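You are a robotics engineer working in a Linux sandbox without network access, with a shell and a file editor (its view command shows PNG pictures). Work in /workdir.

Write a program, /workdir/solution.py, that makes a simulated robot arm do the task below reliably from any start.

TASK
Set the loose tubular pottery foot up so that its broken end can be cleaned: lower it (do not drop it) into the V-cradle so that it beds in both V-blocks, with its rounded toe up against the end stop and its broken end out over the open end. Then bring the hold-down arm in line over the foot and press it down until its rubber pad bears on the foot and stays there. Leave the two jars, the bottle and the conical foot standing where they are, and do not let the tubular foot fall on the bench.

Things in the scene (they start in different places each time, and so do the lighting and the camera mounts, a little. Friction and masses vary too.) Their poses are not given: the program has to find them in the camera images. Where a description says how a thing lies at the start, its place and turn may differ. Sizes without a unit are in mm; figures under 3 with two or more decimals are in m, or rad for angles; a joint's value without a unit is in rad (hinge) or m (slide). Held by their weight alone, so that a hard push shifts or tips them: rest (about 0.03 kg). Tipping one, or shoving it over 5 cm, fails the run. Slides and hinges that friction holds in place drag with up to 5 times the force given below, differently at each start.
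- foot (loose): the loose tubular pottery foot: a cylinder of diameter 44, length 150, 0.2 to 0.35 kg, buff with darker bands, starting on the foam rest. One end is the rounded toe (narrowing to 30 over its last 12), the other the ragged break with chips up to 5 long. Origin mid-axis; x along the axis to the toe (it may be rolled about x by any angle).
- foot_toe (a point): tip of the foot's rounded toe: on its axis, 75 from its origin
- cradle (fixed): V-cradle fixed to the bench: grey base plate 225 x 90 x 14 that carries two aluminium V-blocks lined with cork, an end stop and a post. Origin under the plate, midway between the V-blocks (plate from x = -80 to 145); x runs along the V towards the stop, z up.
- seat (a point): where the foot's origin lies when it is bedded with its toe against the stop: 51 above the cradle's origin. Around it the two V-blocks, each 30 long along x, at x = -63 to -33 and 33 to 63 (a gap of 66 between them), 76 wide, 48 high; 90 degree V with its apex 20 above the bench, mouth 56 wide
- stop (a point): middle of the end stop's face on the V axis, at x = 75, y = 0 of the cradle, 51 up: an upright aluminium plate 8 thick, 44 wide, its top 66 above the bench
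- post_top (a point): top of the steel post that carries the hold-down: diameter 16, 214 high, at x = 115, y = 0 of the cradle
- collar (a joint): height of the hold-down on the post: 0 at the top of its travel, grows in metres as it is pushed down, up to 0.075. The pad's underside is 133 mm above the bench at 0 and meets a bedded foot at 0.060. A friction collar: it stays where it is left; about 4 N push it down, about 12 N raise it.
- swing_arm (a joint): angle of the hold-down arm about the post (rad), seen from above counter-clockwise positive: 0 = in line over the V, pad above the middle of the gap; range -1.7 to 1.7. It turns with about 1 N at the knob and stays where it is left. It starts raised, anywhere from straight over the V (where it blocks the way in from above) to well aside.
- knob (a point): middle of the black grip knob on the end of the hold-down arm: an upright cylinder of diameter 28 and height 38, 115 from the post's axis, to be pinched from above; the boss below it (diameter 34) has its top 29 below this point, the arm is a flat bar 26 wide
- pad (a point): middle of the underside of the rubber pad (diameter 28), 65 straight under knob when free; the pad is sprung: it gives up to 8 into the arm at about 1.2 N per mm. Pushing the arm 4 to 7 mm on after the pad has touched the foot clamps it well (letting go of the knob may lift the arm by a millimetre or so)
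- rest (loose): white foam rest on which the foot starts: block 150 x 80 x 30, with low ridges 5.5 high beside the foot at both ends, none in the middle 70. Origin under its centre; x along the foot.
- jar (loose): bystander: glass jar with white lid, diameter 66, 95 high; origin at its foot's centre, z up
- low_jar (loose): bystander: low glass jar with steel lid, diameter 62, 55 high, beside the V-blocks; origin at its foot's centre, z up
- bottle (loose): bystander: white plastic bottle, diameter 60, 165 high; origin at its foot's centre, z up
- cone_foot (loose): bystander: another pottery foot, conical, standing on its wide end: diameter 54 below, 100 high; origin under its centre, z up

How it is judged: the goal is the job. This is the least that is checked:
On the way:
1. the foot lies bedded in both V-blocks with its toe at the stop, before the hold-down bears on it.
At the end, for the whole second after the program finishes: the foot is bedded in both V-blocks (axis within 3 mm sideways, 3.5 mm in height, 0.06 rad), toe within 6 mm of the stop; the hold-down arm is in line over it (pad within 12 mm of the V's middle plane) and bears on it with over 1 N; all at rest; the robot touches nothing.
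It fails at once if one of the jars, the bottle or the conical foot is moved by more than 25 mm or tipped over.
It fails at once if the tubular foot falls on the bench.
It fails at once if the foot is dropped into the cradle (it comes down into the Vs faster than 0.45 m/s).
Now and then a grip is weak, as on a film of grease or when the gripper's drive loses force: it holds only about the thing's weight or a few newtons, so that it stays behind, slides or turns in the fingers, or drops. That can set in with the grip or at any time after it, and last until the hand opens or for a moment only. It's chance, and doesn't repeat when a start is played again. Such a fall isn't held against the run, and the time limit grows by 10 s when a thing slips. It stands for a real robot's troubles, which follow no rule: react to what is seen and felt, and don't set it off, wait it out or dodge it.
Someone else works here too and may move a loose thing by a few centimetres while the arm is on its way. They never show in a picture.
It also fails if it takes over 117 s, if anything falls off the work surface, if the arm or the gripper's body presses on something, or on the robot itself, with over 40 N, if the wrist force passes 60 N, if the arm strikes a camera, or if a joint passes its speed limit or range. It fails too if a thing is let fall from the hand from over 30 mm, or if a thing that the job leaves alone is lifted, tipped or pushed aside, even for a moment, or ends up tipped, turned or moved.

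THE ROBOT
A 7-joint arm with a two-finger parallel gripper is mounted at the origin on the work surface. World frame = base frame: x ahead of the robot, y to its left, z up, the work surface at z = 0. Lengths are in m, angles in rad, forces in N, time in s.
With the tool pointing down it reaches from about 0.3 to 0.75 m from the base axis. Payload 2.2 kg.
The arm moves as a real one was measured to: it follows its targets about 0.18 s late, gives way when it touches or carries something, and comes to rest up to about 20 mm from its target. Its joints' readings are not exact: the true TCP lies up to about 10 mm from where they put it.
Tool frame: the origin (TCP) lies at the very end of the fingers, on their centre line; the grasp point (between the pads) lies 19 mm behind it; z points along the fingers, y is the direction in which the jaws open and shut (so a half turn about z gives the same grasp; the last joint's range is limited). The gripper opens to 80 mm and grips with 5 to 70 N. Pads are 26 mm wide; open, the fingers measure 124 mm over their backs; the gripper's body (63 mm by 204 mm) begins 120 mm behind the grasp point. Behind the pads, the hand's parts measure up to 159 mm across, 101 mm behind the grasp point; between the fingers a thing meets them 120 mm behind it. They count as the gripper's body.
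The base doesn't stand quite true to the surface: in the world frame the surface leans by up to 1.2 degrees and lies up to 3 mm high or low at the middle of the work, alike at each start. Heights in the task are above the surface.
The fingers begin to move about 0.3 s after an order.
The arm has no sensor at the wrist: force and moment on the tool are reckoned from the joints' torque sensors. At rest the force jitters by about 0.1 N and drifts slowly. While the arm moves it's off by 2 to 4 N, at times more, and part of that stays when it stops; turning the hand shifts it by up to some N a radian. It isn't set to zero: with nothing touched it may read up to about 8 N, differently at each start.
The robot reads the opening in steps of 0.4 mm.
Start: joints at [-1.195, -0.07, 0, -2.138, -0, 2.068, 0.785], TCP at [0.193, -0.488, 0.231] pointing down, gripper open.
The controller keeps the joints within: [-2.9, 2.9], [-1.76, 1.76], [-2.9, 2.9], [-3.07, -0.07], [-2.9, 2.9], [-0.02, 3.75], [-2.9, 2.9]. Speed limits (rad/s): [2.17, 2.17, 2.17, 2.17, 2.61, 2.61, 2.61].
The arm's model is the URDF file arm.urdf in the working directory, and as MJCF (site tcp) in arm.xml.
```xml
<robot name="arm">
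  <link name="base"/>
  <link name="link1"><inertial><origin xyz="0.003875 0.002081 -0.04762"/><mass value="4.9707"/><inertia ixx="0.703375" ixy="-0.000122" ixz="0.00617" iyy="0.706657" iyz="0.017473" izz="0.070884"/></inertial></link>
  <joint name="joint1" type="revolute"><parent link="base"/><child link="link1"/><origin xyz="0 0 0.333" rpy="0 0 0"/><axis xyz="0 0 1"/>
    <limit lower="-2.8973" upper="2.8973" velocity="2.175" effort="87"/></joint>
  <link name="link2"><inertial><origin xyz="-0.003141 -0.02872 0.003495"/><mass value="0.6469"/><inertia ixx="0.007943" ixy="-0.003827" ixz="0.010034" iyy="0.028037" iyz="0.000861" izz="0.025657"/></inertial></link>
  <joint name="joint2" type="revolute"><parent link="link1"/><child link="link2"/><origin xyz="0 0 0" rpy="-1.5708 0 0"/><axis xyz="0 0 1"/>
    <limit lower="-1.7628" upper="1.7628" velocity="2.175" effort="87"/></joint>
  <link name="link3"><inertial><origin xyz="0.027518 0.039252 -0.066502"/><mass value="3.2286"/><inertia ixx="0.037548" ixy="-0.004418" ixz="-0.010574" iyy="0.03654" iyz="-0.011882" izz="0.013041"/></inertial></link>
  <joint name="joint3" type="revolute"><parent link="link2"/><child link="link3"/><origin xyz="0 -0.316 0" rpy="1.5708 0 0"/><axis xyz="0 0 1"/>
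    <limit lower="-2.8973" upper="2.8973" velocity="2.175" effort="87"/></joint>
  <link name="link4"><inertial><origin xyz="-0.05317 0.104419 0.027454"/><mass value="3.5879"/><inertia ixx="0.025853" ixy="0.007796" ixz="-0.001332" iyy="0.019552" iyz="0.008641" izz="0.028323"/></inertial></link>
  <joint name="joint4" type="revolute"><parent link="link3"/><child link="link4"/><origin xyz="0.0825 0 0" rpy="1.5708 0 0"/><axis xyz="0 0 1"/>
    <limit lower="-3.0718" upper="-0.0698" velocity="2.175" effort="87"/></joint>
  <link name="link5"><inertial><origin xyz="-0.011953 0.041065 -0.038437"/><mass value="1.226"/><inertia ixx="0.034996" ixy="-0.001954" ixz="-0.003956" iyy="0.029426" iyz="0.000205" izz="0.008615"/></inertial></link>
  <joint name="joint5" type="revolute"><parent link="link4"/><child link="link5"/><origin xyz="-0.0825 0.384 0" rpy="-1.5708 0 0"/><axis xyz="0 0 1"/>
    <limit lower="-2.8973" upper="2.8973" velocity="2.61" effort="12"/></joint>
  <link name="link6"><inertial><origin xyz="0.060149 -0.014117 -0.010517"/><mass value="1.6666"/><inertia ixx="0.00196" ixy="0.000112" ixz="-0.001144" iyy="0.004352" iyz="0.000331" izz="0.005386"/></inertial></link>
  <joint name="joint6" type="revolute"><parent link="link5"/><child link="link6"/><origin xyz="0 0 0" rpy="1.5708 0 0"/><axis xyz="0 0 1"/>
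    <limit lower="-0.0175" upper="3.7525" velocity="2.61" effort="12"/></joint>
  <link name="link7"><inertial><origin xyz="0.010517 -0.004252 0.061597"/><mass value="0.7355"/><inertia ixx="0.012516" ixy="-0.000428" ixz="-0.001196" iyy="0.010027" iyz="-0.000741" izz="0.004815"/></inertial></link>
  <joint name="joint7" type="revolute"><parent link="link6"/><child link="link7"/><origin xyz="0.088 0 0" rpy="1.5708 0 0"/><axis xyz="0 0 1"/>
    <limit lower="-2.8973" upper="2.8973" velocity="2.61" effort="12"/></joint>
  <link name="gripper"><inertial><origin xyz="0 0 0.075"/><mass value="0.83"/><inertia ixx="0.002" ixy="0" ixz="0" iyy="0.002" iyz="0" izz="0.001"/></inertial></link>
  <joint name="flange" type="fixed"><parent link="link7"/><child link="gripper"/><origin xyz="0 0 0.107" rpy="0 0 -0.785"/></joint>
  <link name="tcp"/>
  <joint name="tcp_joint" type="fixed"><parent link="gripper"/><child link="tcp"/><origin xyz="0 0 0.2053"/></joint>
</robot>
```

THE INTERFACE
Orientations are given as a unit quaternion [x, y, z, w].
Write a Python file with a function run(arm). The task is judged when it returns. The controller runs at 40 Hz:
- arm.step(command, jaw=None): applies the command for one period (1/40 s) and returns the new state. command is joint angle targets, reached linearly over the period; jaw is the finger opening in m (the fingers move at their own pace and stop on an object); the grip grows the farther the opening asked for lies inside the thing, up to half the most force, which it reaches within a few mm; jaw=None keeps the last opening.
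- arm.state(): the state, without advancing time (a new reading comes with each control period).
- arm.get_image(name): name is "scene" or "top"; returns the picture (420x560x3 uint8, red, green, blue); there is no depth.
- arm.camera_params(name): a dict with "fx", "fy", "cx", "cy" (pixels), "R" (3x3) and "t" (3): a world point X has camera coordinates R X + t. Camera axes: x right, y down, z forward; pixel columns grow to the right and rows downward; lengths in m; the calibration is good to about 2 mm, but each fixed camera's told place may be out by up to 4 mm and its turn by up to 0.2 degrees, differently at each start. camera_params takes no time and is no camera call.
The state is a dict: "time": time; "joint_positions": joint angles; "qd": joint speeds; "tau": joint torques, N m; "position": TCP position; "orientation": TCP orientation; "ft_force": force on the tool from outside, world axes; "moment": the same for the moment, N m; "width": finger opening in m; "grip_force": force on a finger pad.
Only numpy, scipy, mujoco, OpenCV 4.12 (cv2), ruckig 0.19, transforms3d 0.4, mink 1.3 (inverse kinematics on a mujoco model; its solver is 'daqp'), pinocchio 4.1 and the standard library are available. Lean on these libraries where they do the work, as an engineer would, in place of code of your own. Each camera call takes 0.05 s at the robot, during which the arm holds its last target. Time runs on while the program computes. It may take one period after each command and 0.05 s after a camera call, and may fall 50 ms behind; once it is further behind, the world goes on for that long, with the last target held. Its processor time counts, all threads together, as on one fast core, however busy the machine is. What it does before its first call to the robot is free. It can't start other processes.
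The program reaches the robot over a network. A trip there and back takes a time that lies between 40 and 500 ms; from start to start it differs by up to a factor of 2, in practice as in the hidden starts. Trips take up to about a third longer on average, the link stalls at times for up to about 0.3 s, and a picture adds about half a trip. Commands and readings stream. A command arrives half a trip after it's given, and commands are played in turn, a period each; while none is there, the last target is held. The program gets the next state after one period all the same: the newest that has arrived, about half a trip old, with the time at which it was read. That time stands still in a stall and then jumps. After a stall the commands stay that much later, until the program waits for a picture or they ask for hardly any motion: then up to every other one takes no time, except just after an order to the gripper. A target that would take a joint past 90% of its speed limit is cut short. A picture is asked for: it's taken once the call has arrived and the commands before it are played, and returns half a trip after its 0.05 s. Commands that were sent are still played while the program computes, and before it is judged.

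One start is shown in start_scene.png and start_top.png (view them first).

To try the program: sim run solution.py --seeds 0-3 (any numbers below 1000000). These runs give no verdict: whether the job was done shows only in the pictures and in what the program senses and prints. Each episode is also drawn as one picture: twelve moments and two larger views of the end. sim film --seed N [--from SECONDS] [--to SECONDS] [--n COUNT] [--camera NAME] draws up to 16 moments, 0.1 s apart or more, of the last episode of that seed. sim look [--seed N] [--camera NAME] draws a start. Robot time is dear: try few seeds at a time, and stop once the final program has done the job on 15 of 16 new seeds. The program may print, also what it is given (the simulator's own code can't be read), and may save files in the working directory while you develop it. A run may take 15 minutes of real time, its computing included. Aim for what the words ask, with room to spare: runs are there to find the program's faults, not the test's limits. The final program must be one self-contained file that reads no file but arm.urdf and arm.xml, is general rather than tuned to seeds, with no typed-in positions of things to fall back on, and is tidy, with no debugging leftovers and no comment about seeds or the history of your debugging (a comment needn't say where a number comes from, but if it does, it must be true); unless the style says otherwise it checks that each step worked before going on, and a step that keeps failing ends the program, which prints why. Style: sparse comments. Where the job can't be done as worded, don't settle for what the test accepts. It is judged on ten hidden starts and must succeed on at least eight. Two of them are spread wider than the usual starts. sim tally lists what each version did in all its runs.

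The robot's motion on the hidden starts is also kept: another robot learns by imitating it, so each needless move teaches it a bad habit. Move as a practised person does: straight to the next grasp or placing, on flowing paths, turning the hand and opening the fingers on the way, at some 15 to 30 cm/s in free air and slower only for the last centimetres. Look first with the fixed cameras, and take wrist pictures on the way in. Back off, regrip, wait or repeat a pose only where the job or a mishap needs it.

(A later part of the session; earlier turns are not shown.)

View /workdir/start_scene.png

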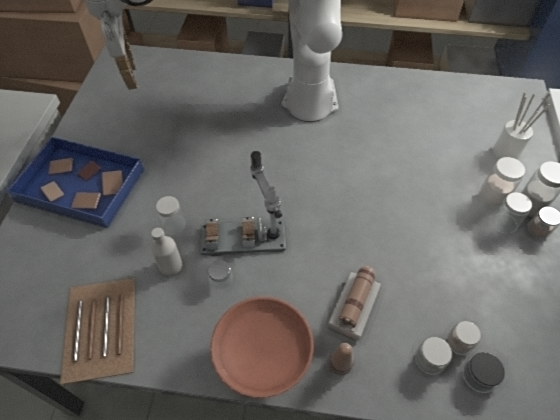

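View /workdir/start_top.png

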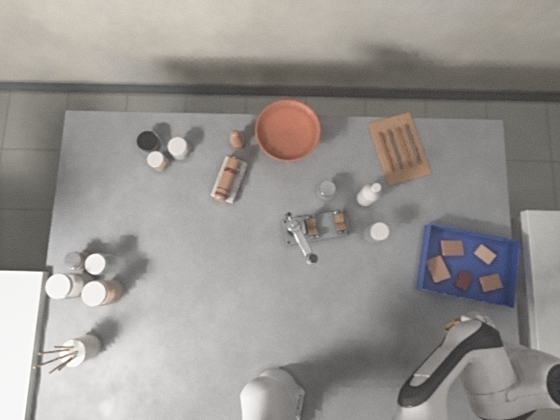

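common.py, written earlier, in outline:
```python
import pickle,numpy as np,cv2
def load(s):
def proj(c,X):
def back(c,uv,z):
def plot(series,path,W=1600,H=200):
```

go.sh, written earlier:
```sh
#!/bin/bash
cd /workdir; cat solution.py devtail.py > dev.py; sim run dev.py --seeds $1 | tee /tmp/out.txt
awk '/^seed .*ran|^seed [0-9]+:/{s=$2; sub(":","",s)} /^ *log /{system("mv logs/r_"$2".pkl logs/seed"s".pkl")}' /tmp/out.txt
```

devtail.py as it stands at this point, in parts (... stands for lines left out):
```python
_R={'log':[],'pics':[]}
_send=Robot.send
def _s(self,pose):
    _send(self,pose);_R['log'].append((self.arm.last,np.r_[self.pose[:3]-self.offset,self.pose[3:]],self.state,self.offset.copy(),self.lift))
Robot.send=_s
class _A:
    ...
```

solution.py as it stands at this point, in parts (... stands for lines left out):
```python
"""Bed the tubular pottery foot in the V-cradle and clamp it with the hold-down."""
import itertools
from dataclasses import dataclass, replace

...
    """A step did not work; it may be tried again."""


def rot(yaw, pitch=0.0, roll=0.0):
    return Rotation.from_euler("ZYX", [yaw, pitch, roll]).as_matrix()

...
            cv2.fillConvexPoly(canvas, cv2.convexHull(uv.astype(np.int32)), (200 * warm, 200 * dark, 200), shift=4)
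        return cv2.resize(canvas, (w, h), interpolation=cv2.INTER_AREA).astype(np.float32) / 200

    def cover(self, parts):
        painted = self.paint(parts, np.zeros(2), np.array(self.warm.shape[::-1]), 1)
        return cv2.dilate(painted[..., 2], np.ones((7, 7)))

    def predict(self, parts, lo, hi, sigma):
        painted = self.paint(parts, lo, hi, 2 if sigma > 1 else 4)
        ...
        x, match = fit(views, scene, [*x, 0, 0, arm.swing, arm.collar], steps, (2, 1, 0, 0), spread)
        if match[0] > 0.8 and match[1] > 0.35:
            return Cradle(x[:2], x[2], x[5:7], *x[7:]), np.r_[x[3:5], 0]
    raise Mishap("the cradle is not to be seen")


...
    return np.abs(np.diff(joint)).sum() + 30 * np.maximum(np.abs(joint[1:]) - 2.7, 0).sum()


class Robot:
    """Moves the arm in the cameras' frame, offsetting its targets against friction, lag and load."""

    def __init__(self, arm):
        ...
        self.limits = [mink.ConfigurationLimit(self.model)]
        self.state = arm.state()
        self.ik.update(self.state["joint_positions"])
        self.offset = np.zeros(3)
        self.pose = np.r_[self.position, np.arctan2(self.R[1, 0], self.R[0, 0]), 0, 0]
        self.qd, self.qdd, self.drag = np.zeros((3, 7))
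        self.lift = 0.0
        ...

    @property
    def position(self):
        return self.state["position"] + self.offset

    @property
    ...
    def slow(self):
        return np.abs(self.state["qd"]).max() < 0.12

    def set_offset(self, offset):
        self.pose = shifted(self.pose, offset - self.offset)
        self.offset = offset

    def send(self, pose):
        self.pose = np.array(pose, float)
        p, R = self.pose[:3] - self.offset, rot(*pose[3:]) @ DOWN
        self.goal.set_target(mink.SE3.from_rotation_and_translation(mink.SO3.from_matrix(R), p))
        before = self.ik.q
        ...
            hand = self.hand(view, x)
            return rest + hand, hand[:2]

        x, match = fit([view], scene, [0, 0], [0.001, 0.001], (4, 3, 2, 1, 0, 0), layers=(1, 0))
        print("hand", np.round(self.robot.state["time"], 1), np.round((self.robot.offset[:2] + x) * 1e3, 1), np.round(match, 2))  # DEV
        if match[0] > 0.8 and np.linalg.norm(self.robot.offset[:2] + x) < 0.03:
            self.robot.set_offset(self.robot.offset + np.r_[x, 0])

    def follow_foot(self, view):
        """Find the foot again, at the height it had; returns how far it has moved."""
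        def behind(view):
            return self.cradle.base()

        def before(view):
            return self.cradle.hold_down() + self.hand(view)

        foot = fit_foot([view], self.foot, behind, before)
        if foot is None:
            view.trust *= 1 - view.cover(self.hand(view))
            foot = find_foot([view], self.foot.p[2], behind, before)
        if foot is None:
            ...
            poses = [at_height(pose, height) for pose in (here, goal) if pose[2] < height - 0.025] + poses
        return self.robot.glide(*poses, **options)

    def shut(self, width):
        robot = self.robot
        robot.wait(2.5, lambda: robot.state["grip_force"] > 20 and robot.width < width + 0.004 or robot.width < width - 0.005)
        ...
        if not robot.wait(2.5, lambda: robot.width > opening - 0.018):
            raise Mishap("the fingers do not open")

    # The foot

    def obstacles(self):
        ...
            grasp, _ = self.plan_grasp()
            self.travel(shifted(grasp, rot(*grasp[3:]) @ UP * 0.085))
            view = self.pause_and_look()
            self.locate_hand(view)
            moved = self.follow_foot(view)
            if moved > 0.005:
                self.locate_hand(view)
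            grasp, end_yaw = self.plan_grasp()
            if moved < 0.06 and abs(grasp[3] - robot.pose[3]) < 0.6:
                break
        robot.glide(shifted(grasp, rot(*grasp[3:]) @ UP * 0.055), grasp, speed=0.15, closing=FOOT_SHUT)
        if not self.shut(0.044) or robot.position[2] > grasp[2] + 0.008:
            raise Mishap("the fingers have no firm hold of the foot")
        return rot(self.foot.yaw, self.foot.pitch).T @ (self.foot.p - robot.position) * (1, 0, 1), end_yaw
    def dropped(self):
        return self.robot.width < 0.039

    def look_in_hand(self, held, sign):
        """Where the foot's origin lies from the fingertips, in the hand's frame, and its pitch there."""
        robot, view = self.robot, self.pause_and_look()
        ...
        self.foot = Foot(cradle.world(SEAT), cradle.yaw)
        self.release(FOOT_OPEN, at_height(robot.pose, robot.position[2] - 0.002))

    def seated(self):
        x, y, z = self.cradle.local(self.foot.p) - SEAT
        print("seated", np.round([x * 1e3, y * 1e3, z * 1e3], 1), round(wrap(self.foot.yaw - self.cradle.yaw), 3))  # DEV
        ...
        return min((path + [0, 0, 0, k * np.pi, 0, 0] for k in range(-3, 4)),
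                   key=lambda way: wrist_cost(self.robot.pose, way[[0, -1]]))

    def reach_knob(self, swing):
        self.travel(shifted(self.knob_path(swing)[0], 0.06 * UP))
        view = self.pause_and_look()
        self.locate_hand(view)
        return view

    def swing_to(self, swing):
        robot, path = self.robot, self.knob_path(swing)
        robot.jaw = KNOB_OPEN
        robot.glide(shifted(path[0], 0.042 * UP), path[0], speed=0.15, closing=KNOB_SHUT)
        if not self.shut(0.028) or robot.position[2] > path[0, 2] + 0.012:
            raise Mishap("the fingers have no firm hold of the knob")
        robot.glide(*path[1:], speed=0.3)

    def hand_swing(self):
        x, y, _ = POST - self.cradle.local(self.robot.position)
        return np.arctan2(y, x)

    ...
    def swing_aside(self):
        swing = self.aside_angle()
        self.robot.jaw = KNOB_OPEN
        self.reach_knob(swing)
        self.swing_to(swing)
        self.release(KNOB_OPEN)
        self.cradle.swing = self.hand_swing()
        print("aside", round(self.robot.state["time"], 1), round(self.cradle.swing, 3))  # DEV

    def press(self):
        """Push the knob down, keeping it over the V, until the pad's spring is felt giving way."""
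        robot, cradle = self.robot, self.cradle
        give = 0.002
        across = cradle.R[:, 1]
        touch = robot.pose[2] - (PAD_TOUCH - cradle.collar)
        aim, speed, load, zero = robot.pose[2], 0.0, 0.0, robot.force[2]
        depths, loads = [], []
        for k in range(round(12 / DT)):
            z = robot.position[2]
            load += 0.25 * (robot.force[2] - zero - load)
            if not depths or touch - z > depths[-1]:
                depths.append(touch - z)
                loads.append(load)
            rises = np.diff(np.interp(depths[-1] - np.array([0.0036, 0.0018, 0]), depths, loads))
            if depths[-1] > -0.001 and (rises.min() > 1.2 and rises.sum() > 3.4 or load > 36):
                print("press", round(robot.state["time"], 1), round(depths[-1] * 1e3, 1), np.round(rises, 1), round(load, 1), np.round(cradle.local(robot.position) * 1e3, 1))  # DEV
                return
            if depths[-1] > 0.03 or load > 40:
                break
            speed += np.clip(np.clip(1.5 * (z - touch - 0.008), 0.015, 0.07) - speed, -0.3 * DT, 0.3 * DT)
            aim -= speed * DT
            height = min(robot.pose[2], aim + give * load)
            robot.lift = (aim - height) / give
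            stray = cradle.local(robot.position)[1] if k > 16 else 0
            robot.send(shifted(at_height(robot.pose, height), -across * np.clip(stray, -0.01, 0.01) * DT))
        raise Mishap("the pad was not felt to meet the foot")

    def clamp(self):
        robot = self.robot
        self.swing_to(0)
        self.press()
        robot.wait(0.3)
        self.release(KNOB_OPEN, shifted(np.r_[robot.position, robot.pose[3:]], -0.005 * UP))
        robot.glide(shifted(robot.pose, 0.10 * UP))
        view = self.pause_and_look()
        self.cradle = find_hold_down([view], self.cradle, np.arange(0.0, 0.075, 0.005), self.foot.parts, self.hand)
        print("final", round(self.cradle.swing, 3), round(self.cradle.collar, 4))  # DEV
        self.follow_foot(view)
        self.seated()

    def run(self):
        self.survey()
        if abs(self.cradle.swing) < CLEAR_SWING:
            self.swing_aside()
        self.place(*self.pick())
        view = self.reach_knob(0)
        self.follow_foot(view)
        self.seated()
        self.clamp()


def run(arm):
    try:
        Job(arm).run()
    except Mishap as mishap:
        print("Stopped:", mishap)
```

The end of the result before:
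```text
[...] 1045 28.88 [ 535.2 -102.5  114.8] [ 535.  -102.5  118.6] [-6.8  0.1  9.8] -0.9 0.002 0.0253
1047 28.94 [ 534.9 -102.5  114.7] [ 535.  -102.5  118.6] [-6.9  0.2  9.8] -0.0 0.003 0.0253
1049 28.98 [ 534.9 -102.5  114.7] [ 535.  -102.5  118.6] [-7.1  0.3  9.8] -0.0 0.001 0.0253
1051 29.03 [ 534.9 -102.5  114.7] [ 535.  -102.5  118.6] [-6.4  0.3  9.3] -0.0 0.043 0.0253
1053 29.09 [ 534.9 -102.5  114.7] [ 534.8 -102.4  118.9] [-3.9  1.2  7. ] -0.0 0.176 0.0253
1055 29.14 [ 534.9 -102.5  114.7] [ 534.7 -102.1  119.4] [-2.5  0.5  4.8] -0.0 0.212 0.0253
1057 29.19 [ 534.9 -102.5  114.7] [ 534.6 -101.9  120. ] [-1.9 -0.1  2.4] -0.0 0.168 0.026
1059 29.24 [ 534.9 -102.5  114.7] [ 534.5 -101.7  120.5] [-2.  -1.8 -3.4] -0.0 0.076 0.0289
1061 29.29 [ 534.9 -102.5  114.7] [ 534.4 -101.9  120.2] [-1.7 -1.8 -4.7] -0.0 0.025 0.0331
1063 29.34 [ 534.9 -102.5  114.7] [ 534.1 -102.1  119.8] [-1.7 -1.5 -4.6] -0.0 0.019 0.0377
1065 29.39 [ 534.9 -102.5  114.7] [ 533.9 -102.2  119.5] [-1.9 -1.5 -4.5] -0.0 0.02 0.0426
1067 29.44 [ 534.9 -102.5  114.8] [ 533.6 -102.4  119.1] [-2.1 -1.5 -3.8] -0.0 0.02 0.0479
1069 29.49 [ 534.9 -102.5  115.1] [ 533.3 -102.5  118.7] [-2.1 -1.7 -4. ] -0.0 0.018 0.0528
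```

```bash
cd /workdir; cat > replay.py <<'E'
from common import *
import solution as S
class Rep:
    def __init__(s,d):s.d=d;s.i=0;s.st=d['pics'][0][2]
    def state(s):return s.st
    def camera_params(s,n):return s.d['cam'][n]
    def get_image(s,n):
        m,im,st,k=s.d['pics'][s.i];assert m==n;s.i+=1;s.st=st;return im
    def step(s,c,j=None):return s.st
def start(seed):
    d=pickle.load(open(f'logs/seed{seed}.pkl','rb'));a=Rep(d);j=S.Job(a);j.survey();return d,a,j
E
python - <<'E'
from replay import *
T=[]
for seed,sw,held in((0,1.295,(-.0002,.0164)),(2,-1.3,(-.0015,.016))):
    d,a,j=start(seed);j.cradle.swing=sw;a.i=4;v=j.look();r=j.robot;im=d['pics'][4][1];k=d['pics'][4][3];r.offset=d['log'][k-1][3]
    R=r.R@S.DOWN;sg=np.sign(R[:,0]@j.cradle.R[:,0]);R=R*(sg,sg,1);yaw,pitch,_=S.Rotation.from_matrix(R).as_euler('ZYX')
    for free in(2,3):
        def scene(v,x):
            far,*near=j.hand(v,x[:2]);f=S.Foot(r.position+np.r_[x[:2],0]+R@(held[0],0,held[1]),yaw,pitch+(x[2] if free>2 else 0)).parts(v)
            return j.cradle.base()+[far]+f+j.cradle.hold_down()+near,f+[far,near[0]]
        x,m=S.fit([v],scene,[0,0,0][:free],[.001,.001,.03][:free],(3,2,1,0,0));print(seed,x*1e3,m)
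        T.append(overlay(im,v,scene(v,x)[0][-19:],(90,90),8,v.project(r.position),1.3))
cv2.imwrite('/tmp/a.png',np.vstack([np.hstack(T[:2]),np.hstack(T[2:])]))
E
```

View /tmp/a.png

```text
survey [ 0.5577 -0.1005  0.0015] 1.278 [-0.01  -0.009] 0.181 0.0131 Foot(p=array([0.62201155, 0.22385105, 0.05120452]), yaw=2.2173348652371905, pitch=0.0)
0 [ 1.9185311  -4.83036843] [ 0.98433214 -0.01091053]
0 [ -1.80277007  -4.37078782 196.30925276] [0.98399627 0.27137911]
survey [ 0.5364 -0.0939  0.0011] 1.326 [-0.011 -0.008] -0.94 0.0009 Foot(p=array([0.57003386, 0.23844412, 0.05097515]), yaw=0.32271509505578466, pitch=0.0)
2 [ 4.61223419 -0.42387484] [0.97862744 0.25686935]
2 [ 4.32271963 -0.48672879  9.63150096] [0.97868747 0.24867977]
```

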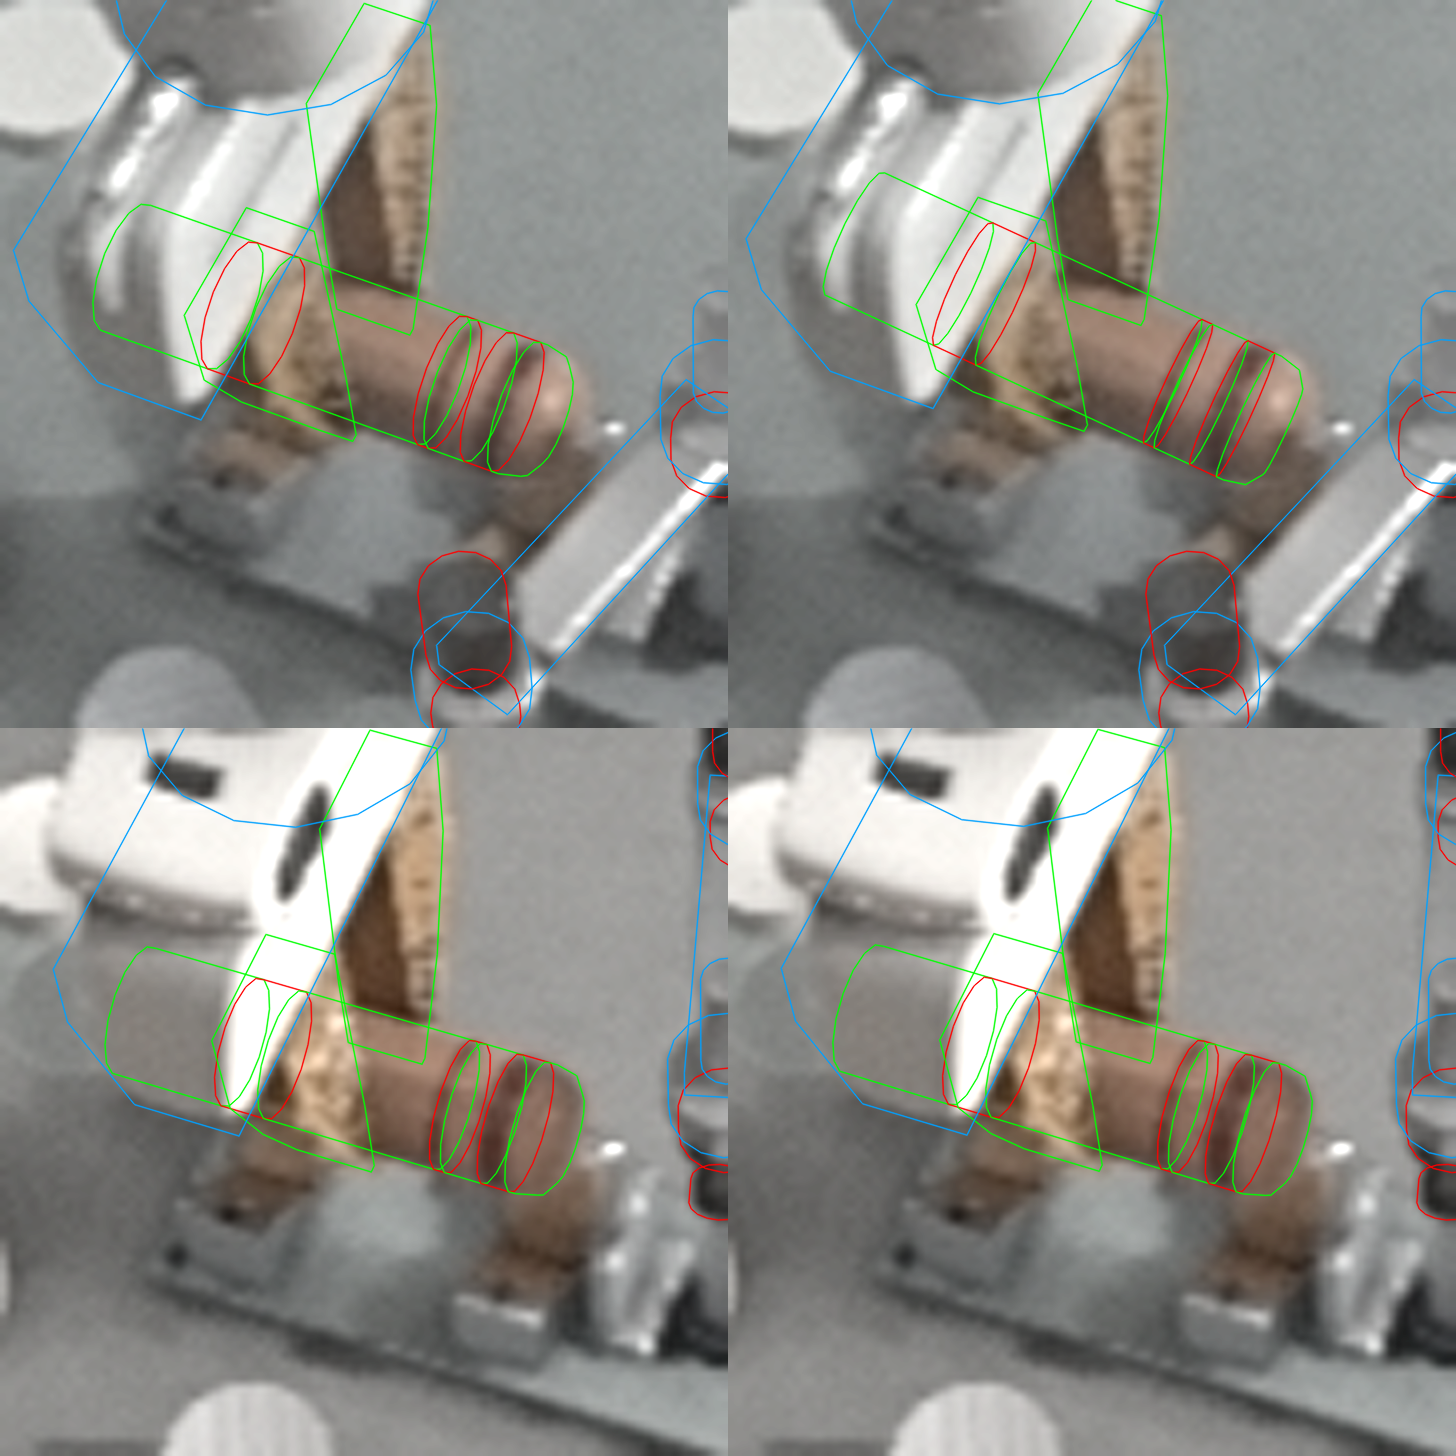

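```bash
cd /workdir; python - <<'E'
s=open('solution.py').read()
def rep(a,b):
    global s
    assert s.count(a)==1,a
    s=s.replace(a,b)
def between(a,b,new):
    global s
    i=s.index(a);j=s.index(b,i) if b else len(s)
    s=s[:i]+new+s[j:]
rep('''class Robot:
''','''class Calibration:
    """Kalman estimate of how far the cameras see the hand from where the joints put it."""

    def __init__(self):
        self.x = np.zeros(4)
        self.P = np.diag([0.005, 0.005, 0.012, 0.008]) ** 2

    @staticmethod
    def terms(p):
        """A shift, a turn about the base and a stretch away from it."""
        return np.array([[1, 0, -p[1], p[0]], [0, 1, p[0], p[1]]])

    def offset(self, p):
        return np.r_[self.terms(p) @ self.x, 0]

    def update(self, p, residual):
        H = self.terms(p)
        gain = self.P @ H.T @ np.linalg.inv(H @ self.P @ H.T + 0.002 ** 2 * np.eye(2))
        self.x = self.x + gain @ residual
        self.P = self.P - gain @ H @ self.P


class Robot:
''')
rep("        self.offset = np.zeros(3)\n","        self.calibration = Calibration()\n")
rep('return self.state["position"] + self.offset','return self.state["position"] + self.calibration.offset(self.state["position"])')
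between("    def set_offset","    def send",'''    def recalibrate(self, residual):
        before = self.position
        self.calibration.update(before, residual)
        self.pose = shifted(self.pose, self.position - before)

''')
rep("self.pose[:3] - self.offset, rot","self.pose[:3] - self.calibration.offset(self.pose), rot")
between("        x, match = fit([view], scene, [0, 0], [0.001","    def follow_foot",'''        x, match = fit([view], scene, [0, 0], [0.001, 0.001], (4, 3, 2, 1, 0, 0), layers=(1, 0))
        print("hand", np.round(self.robot.state["time"], 1), np.round((self.robot.calibration.offset(self.robot.pose)[:2] + x) * 1e3, 1), np.round(x * 1e3, 1), np.round(match, 2))  # DEV
        if match[0] > 0.8 and np.linalg.norm(x) < 0.03:
            self.robot.recalibrate(x)

''')
between("    def shut(self","    # The foot",'''    def grip(self, width):
        """Wait for the closing fingers to hold something of this width; grip afresh if the hold is weak."""
        robot = self.robot
        for _ in range(2):
            robot.wait(1.6, lambda: robot.state["grip_force"] > 20 or robot.width < width - 0.006)
            print("shut", round(robot.state["time"], 1), round(robot.width, 4), round(robot.state["grip_force"], 1), np.round((robot.position - robot.pose[:3]) * 1e3, 1))  # DEV
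            if not -0.006 < robot.width - width < 0.004:
                return False
            if robot.state["grip_force"] > 20:
                return True
            shut = robot.jaw
            self.release(width + 0.015)
            robot.jaw = shut
        return False

    def release(self, opening, pose=None):
        """Open the fingers while easing off to `pose`."""
        robot = self.robot
        robot.jaw, start, lift = opening, robot.pose, robot.lift
        loose = min(robot.width + 0.008, opening - 0.003)
        for u in np.linspace(0, 1, 13)[1:]:
            robot.lift = (1 - u) * lift
            robot.send(start if pose is None else start + (pose - start) * u * u * (3 - 2 * u))
        if not robot.wait(2.5, lambda: robot.width > loose):
            raise Stuck("the fingers do not open")

''')
rep('''def rot(yaw''','''class Stuck(Exception):
    """The job cannot go on."""


def rot(yaw''')
rep('raise Mishap("the cradle is not to be seen")','raise Stuck("the cradle is not to be seen")')
rep('''            self.locate_hand(view)
            moved = self.follow_foot(view)
            if moved > 0.005:
                self.locate_hand(view)
''','''            moved = self.follow_foot(view)
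            self.locate_hand(view)
''')
rep('''        def before(view):
            return self.cradle.hold_down() + self.hand(view)

        foot = fit_foot([view], self.foot, behind, before)
        if foot is None:
            view.trust *= 1 - view.cover(self.hand(view))
            foot = find_foot([view], self.foot.p[2], behind, before)
''','''        def before(view):
            return self.cradle.hold_down()

        view = view.without(self.hand(view), 13)
        foot = fit_foot([view], self.foot, behind, before) or find_foot([view], self.foot.p[2], behind, before)
''')
rep('''    def cover(self, parts):
        painted = self.paint(parts, np.zeros(2), np.array(self.warm.shape[::-1]), 1)
        return cv2.dilate(painted[..., 2], np.ones((7, 7)))
''','''    def cover(self, parts, size=7):
        painted = self.paint(parts, np.zeros(2), np.array(self.warm.shape[::-1]), 1)
        return cv2.dilate(painted[..., 2], np.ones((size, size)))

    def without(self, parts, size=7):
        view = copy.copy(self)
        view.trust = self.trust * (1 - self.cover(parts, size))
        return view
''')
rep("import itertools","import copy\nimport itertools")
rep("self.shut(0.044)","self.grip(0.044)");rep("self.shut(0.028)","self.grip(0.028)")
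between("    def look_in_hand","    def seated",'''    def look_in_hand(self, held, yaw):
        """Check where the foot sits between the fingers; returns that place and the foot's pitch."""
        robot, view = self.robot, self.pause_and_look()
        view = view.without(self.hand(view)[1:])
        fixture, far = self.cradle.base(), self.hand(view)[:1]

        def scene(view, x):
            foot = Foot(robot.position + rot(yaw) @ x[:3], yaw, x[3]).parts(view)
            return fixture + far + foot + self.cradle.hold_down(), foot

        steps = [0.001, 0.001, 0.002, 0.03]
        firm, slipped = np.array([1, 1, 1e-5, 1e-4]), np.array([1, 1e-5, 1, 1])
        starts = [(firm, 0, 0)] + [(slipped, along, pitch) for pitch in (0, -0.4, 0.4) for along in (0, -0.02, 0.02)]
        for spread, along, pitch in starts:
            x, match = fit([view], scene, [*(held + along * AHEAD), pitch], steps, (3, 2, 1, 0), spread)
            print("in hand", np.round(held * 1e3, 1), np.round(x * 1e3, 1), np.round(match, 2))  # DEV
            if match[0] > 0.93 and match[1] > 0.3 and abs(x[1]) < 0.006:
                return x[:3], x[3]
        return held, 0.0

    def place(self, held, yaw):
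        robot, cradle = self.robot, self.cradle

        def pose(back, up):
            return np.r_[cradle.world(SEAT - back * AHEAD + up * UP - held), yaw, 0, 0]

        robot.lift = FOOT_WEIGHT
        if not self.travel(pose(0.010, 0.06), abort=self.dropped):
            raise Mishap("the foot slipped out of the fingers")
        held, tilt = self.look_in_hand(held, cradle.yaw)
        if self.dropped() or not robot.glide(pose(0.010, 0.035), pose(0.009, 0.008), speed=0.12, abort=self.dropped):
            raise Mishap("the foot slipped out of the fingers")
        along = cradle.R[:, 0]
        at_stop = robot.feel(along, 0.035)
        print("stop", at_stop, round(robot.state["time"], 1), np.round((cradle.local(robot.position) + held) * 1e3, 1))  # DEV
        bedded = robot.feel(-UP, 0.04, along * ((robot.position - robot.pose[:3]) @ along + 0.004))
        print("bed", bedded, round(robot.state["time"], 1), np.round((cradle.local(robot.position) + held) * 1e3, 1))  # DEV
        self.foot = Foot(cradle.world(SEAT), cradle.yaw)
        self.release(FOOT_OPEN, at_height(robot.pose, robot.position[2] - 0.002))

''')
between("    def reach_knob","    def hand_swing",'''    def swing_to(self, swing):
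        robot, path = self.robot, self.knob_path(swing)
        robot.jaw = KNOB_OPEN
        above = shifted(path[0], 0.05 * UP)
        robot.glide(above, path[0], speed=0.2, radius=0.035, closing=KNOB_SHUT)
        if not self.grip(0.028) or robot.position[2] > path[0, 2] + 0.012:
            raise Mishap("the fingers have no firm hold of the knob")
        robot.glide(*path[1:], speed=0.3)

''')
rep('''        self.reach_knob(swing)
''','''        self.travel(shifted(self.knob_path(swing)[0], 0.06 * UP))
        self.locate_hand(self.pause_and_look())
''')
between("    def press(self)",None,'''    def press(self):
        """Push the knob down over the V until the pad's spring is felt giving way."""
        robot, cradle = self.robot, self.cradle
        robot.wait(1.0, lambda: robot.slow and abs(self.hand_swing()) < 0.15)
        print("in line", np.round(cradle.local(robot.position) * 1e3, 1))  # DEV
        ease = -cradle.R[:, 1] * np.clip(cradle.local(robot.position)[1], -0.012, 0.012)
        touch = robot.position[2] - (PAD_TOUCH - cradle.collar)
        speed, load, zero = 0.0, 0.0, robot.force[2]
        depths, loads = [], []
        for k in range(round(10 / DT)):
            load += 0.3 * (robot.force[2] - zero - load)
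            depth = touch - robot.position[2]
            if not depths or depth > depths[-1]:
                depths.append(depth)
                loads.append(load)
            sliding = np.median(np.interp(depth - np.linspace(0.005, 0.012, 8), depths, loads))
            earlier = np.interp(depth - 0.0015, depths, loads)
            if depth > 0 and (load - sliding > 3.6 and earlier - sliding > 1 or load > 36):
                print("press", round(robot.state["time"], 1), round(depth * 1e3, 1), round(sliding, 1), round(load, 1), np.round(cradle.local(robot.position) * 1e3, 1))  # DEV
                return
            if depth > 0.03 or load > 38:
                break
            room = robot.pose[2] - touch - 0.009
            if room > 0:
                robot.lift += 0.15 * (-0.6 * np.clip(load, 0, 22) - robot.lift)
            speed = min(speed + 0.25 * DT, 0.09, np.sqrt(0.016 ** 2 + 0.3 * max(room, 0)))
            robot.send(shifted(robot.pose, -speed * DT * UP + ease * 0.2 * 0.8 ** k))
        raise Mishap("the pad was not felt to meet the foot")

    def bed_foot(self):
        if abs(self.cradle.swing) < CLEAR_SWING:
            self.swing_aside()
        self.place(*self.pick())
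        self.robot.glide(at_height(self.robot.pose, self.cradle.knob(0)[2] + 0.045))
        view = self.pause_and_look()
        self.follow_foot(view)
        if not self.seated():
            raise Mishap("the foot is not bedded against the stop")
        self.locate_hand(view)

    def clamp(self):
        robot = self.robot
        self.swing_to(0)
        self.press()
        robot.wait(0.2)
        self.release(KNOB_OPEN, shifted(np.r_[robot.position, robot.pose[3:]], -0.007 * UP))
        robot.glide(shifted(robot.pose, 0.11 * UP))
        view = self.pause_and_look()
        self.cradle = find_hold_down([view], self.cradle, np.arange(0.0, 0.075, 0.005), self.foot.parts, self.hand)
        print("final", round(self.cradle.swing, 3), round(self.cradle.collar, 4))  # DEV
        self.follow_foot(view)
        self.seated()

    def recover(self):
        """Let go, draw back out of the cameras' way and look again."""
        robot = self.robot
        self.release(max(robot.width + 0.01, FOOT_OPEN) if robot.width < 0.07 else 0.08)
        bearing = np.arctan2(robot.pose[1], robot.pose[0])
        self.travel(np.r_[rot(bearing) @ (0.3, 0, 0.28), robot.pose[3], 0, 0])
        self.survey()

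    def attempt(self, step):
        for _ in range(TRIES):
            try:
                return step()
            except Mishap as mishap:
                print(f"{self.robot.state['time']:.1f} s: {mishap}")
                reason = mishap
                self.recover()
        raise Stuck(f"{reason}, after {TRIES} tries")

    def run(self):
        self.survey()
        self.attempt(self.bed_foot)
        self.attempt(self.clamp)


def run(arm):
    try:
        Job(arm).run()
    except (Mishap, Stuck) as reason:
        print("Stopped:", reason)
''')
open('solution.py','w').write(s)
d=open('devtail.py').read().replace("self.pose[:3]-self.offset","self.pose[:3]-self.calibration.offset(self.pose)").replace("self.offset.copy()","self.calibration.x.copy()")
open('devtail.py','w').write(d)
E
./go.sh 0,1,3,4,5,6
```

```text
seed 0: ran (34.73 s, 0.7 s of it while the program computed)
  peaks (forces smoothed over 0.04 s; joint_speed as a share of its limit): {'wrist_N': 16.12, 'joint_speed': 0.49}
  printed:
    survey [ 0.5577 -0.1005  0.0015] 1.278 [-0.01  -0.009] 0.181 0.0131 Foot(p=array([0.62201155, 0.22385105, 0.05120452]), yaw=np.float64(2.2173348652371905), pitch=0.0)
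    hand 4.5 [-12.4   5.9] [-12.4   5.9] [0.97 0.  ]
    shut 6.2 0.0253 35.0 [-0.6  0.3 -2.2]
    aside 8.4 1.282
    foot Foot(p=array([0.62278189, 0.22431143, 0.05120452]), yaw=np.float64(2.2051305265352728), pitch=np.float64(0.0)) 0.9
    hand 11.4 [-12.4  10.7] [0.7 8.1] [0.96 0.  ]
    shut 13.1 0.0412 35.0 [ 0.5  0.7 -2.4]
    in hand [-0.3  0.  16.4] [ 0.7 -1.3 16.4  0. ] [0.99 0.68]
    stop True 18.8 [ 0.7  0.9 57.1]
    bed True 19.7 [ 0.7  1.3 52.3]
    foot Foot(p=array([ 0.55563437, -0.1004032 ,  0.05250748]), yaw=np.float64(1.2704830489599972), pitch=np.float64(0.0)) 1.6
    seated [-0.8  1.4  0. ] -0.007
    hand 22.5 [-11.7   6.2] [-1.3 -1.7] [0.98 0.  ]
    shut 25.5 0.0253 32.4 [ 1.3  0.4 -2.1]
    in line [ -3.1  -3.5 169.3]
    press 30.4 0.7 8.2 11.9 [ -3.2  -1.5 121.7]
    final 0.032 0.0605
    foot Foot(p=array([ 0.55543664, -0.10161599,  0.05250748]), yaw=np.float64(1.2703107333981578), pitch=np.float64(0.0)) 1.2
    seated [-2.   1.2  0. ] -0.007
    log 1799215276.21
seed 1: ran (35.38 s, 0.72 s of it while the program computed)
  peaks (forces smoothed over 0.04 s; joint_speed as a share of its limit): {'wrist_N': 14.69, 'joint_speed': 0.67}
  printed:
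    survey [ 0.4454  0.1891 -0.0028] 1.844 [-0.011 -0.012] -0.221 0.0223 Foot(p=array([ 0.61416092, -0.135361  ,  0.05485514]), yaw=np.float64(1.6624799110819057), pitch=0.0)
    hand 5.6 [-5.3  7.3] [-5.3  7.3] [0.98 0.  ]
    shut 7.1 0.0253 32.5 [ 0.7 -0.3 -2. ]
    aside 9.4 -1.301
    foot Foot(p=array([ 0.61431053, -0.1347994 ,  0.05485514]), yaw=np.float64(1.6551709682597817), pitch=np.float64(0.0)) 0.6
    hand 13.5 [-1.7  1.1] [ 0.2 -8.1] [0.89 0.  ]
    shut 15.2 0.0412 35.0 [ 0.5  2.4 -2.3]
    in hand [-2.3  0.  16.3] [-6.  -0.5 16.3 -0. ] [0.99 0.49]
    stop True 20.7 [ 2.   0.  58.1]
    bed True 21.5 [ 2.1  1.2 50.7]
    foot Foot(p=array([0.44435376, 0.18917128, 0.04816801]), yaw=np.float64(1.8253251572370437), pitch=np.float64(0.0)) 0.7
    seated [-0.4  0.6 -0. ] -0.019
    hand 24.1 [-3.7  6.4] [0.2 1.5] [0.99 0.  ]
    shut 27.4 0.0253 34.9 [-0.3  1.  -2.1]
    in line [-1.000e-01  1.800e+00  1.594e+02]
    press 31.5 0.6 9.4 13.2 [ -0.2  -0.7 121.1]
    final 0.003 0.0593
    foot Foot(p=array([0.44560144, 0.18859106, 0.04816801]), yaw=np.float64(1.7994371921341252), pitch=np.float64(0.0)) 1.4
    seated [-1.3 -0.5 -0. ] -0.045
    log 1799215276.97
seed 3: ran (43.8 s, 1.0 s of it while the program computed)
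  peaks (forces smoothed over 0.04 s; joint_speed as a share of its limit): {'wrist_N': 15.15, 'joint_speed': 0.66}
  printed:
    survey [ 0.4774  0.2602 -0.0028] 1.618 [-0.013 -0.01 ] -0.541 0.0154 Foot(p=array([ 0.48274341, -0.13421894,  0.05308836]), yaw=np.float64(0.6209336604639208), pitch=0.0)
    hand 5.6 [-11.9   5.8] [-11.9   5.8] [0.95 0.  ]
    shut 7.1 0.0253 34.9 [ 0.2  0.4 -2.5]
    aside 9.2 -1.288
    foot Foot(p=array([ 0.48215402, -0.13404635,  0.05308836]), yaw=np.float64(0.6235381136144907), pitch=np.float64(0.0)) 0.6
    hand 12.8 [-0.5  5.3] [ 5.7 -3.1] [0.99 0.  ]
    shut 14.4 0.0412 35.0 [ 0.9  0.2 -1.5]
    15.9 s: the foot slipped out of the fingers
    survey [ 0.4774  0.2602 -0.0028] 1.618 [-0.013 -0.01 ] -1.243 0.0155 Foot(p=array([ 0.48364138, -0.13609648,  0.05311848]), yaw=np.float64(0.6246898232792226), pitch=0.0)
    foot Foot(p=array([ 0.48361401, -0.13545552,  0.05311848]), yaw=np.float64(0.6243138800781818), pitch=np.float64(0.0)) 0.6
    hand 21.5 [-1.1  5.3] [ 0.8 -1. ] [0.99 0.  ]
    shut 23.2 0.0408 27.2 [ 1.3  1.3 -1.4]
    in hand [-1.8 -0.  15.4] [-3.1 -3.4 15.4 -0. ] [0.99 0.49]
    stop False 29.7 [ 1.5 -0.2 60.3]
    bed True 30.4 [ 1.4 -1.5 53. ]
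    foot Foot(p=array([0.47796478, 0.25981031, 0.04815033]), yaw=np.float64(1.5913096527179993), pitch=np.float64(0.0)) 1.5
    seated [-0.9 -1.2 -0. ] -0.027
    hand 33.0 [-8.1  7. ] [1.3 0.8] [0.96 0.  ]
    shut 35.6 0.0243 35.1 [ 0.3  2.2 -2.8]
    in line [  6.4   4.6 165.6]
    press 39.8 0.1 9.6 14.7 [  6.2  -0.  120.8]
    final 0.027 0.0593
    foot Foot(p=array([0.48022382, 0.25959347, 0.04815033]), yaw=np.float64(1.5740729906660236), pitch=np.float64(0.0)) 2.3
    seated [-1.2 -3.5 -0.1] -0.044
    log 1799215284.43
seed 4: ran (35.01 s, 0.7 s of it while the program computed)
  peaks (forces smoothed over 0.04 s; joint_speed as a share of its limit): {'wrist_N': 15.9, 'joint_speed': 0.64}
  printed:
    survey [ 0.5754 -0.1371  0.0022] 1.315 [-0.012 -0.01 ] -0.198 0.003 Foot(p=array([0.57745065, 0.13298896, 0.05160096]), yaw=np.float64(0.6564610319966968), pitch=0.0)
    hand 5.3 [-8.1  7.7] [-8.1  7.7] [0.98 0.  ]
    shut 7.1 0.0253 34.9 [ 0.3  0.2 -2.1]
    aside 9.4 -1.296
    foot Foot(p=array([0.57723093, 0.13411778, 0.05160096]), yaw=np.float64(0.6539071504824875), pitch=np.float64(0.0)) 1.2
    hand 12.1 [-10.8   7.7] [-1.6  2.2] [0.99 0.  ]
    shut 13.9 0.0412 35.3 [ 1.2  1.5 -2. ]
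    in hand [-1.9 -0.  16. ] [-4.6 -2.2 16.   0. ] [0.99 0.61]
    stop True 19.5 [-0.9  0.1 56.2]
    bed True 20.3 [-0.9  0.2 52.6]
    foot Foot(p=array([ 0.57420473, -0.13747213,  0.05322024]), yaw=np.float64(1.3136761005227), pitch=np.float64(0.0)) 1.0
    seated [-1.   0.4 -0. ] -0.001
    hand 23.2 [-8.5  7. ] [-0.6 -1.3] [0.98 0.  ]
    shut 26.2 0.0253 34.9 [ 0.8  1.8 -2.5]
    in line [  2.    3.7 178.6]
    press 30.7 0.4 8.9 12.6 [  1.8   1.6 121.2]
    final 0.014 0.0596
    foot Foot(p=array([ 0.57436297, -0.13832851,  0.05322024]), yaw=np.float64(1.310013434233468), pitch=np.float64(0.0)) 0.9
    seated [-1.8 -0.  -0. ] -0.005
    log 1799215276.07
seed 5: ran (38.22 s, 0.83 s of it while the program computed)
  peaks (forces smoothed over 0.04 s; joint_speed as a share of its limit): {'wrist_N': 15.15, 'joint_speed': 0.65}
  printed:
    survey [ 0.6138  0.1338 -0.0008] 1.441 [-0.007 -0.012] 0.225 -0.003 Foot(p=array([ 0.56764688, -0.24817641,  0.05557507]), yaw=np.float64(5.970659813927832), pitch=0.0)
    hand 6.2 [-8.   9.4] [-8.   9.4] [0.94 0.  ]
    shut 7.9 0.0253 35.0 [ 0.8 -0.3 -3.4]
    aside 10.5 -1.276
    foot Foot(p=array([ 0.56797915, -0.24875827,  0.05557507]), yaw=np.float64(5.979057273204963), pitch=np.float64(0.0)) 0.7
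    hand 14.2 [-1.8  3.5] [ 1.  -6.4] [0.99 0.  ]
    shut 15.9 0.0412 35.3 [ 1.3 -0.  -1.6]
    in hand [-1.2 -0.  15.6] [-2.3 -2.4 15.6 -0. ] [0.99 0.56]
    stop False 22.8 [ 1.2 -0.2 61. ]
    bed True 23.7 [ 1.1 -1.3 51.4]
    foot Foot(p=array([0.61378059, 0.13400503, 0.0501751 ]), yaw=np.float64(1.4431934333072587), pitch=np.float64(0.0)) 0.6
    seated [-0.4 -0.4 -0. ] 0.002
    hand 26.4 [-8.4  7.9] [-1.6  0.8] [0.99 0.  ]
    shut 29.4 0.0253 34.9 [ 1.6 -0.7 -3.3]
    in line [  3.4   3.  184. ]
    press 33.9 0.1 6.5 11.4 [  3.6   1.2 120.9]
    final -0.008 0.0609
    foot Foot(p=array([0.6138238 , 0.13347709, 0.0501751 ]), yaw=np.float64(1.439794592079092), pitch=np.float64(0.0)) 0.5
    seated [-0.9 -0.6 -0. ] -0.001
    log 1799215296.39
seed 6: ran (34.38 s, 0.72 s of it while the program computed)
  peaks (forces smoothed over 0.04 s; joint_speed as a share of its limit): {'wrist_N': 15.11, 'joint_speed': 0.59}
  printed:
    survey [ 0.6327 -0.2052  0.0045] 1.496 [-0.014 -0.013] -0.053 0.008 Foot(p=array([0.53827576, 0.13954291, 0.05072669]), yaw=np.float64(1.213042950642253), pitch=0.0)
    hand 5.0 [-0.7  6.4] [-0.7  6.4] [0.98 0.  ]
    shut 6.6 0.0253 30.0 [-0.1 -0.3 -3. ]
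    aside 8.9 -1.265
    foot Foot(p=array([0.53895971, 0.13989763, 0.05072669]), yaw=np.float64(1.21379060822674), pitch=np.float64(0.0)) 0.8
    hand 12.0 [-12.6   4.4] [-10.1  -0.5] [0.92 0.  ]
    shut 13.8 0.0412 35.0 [ 1.2  0.3 -2.1]
    in hand [-0.7  0.  16.1] [-3.2 -4.5 16.1  0. ] [0.99 0.65]
    stop True 19.6 [-0.3 -2.  59.3]
    bed True 20.4 [-0.1  0.2 52.3]
    foot Foot(p=array([ 0.63151957, -0.20504195,  0.05544755]), yaw=np.float64(1.4943820230753255), pitch=np.float64(0.0)) 0.7
    seated [-0.5  0.5  0. ] -0.002
    hand 23.2 [-0.7  6.6] [ 2.6 -0.5] [0.98 0.  ]
    shut 26.1 0.0253 34.9 [ 1.9 -0.8 -2.4]
    in line [  4.6   7.2 172.9]
    press 30.4 0.2 6.8 12.2 [  4.9   4.  120.7]
    final -0.003 0.06
    foot Foot(p=array([ 0.63086615, -0.20568688,  0.05544755]), yaw=np.float64(1.4919868407014856), pitch=np.float64(0.0)) 0.9
    seated [-1.2  1.1  0. ] -0.004
    log 1799215294.62
seed 0 drawn, picture: /workdir/pics/film_29_0.png
seed 1 drawn, picture: /workdir/pics/film_29_1.png
seed 3 drawn, picture: /workdir/pics/film_29_3.png
seed 4 drawn, picture: /workdir/pics/film_29_4.png
seed 5 drawn, picture: /workdir/pics/film_29_5.png
seed 6 drawn, picture: /workdir/pics/film_29_6.png
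6 run
```

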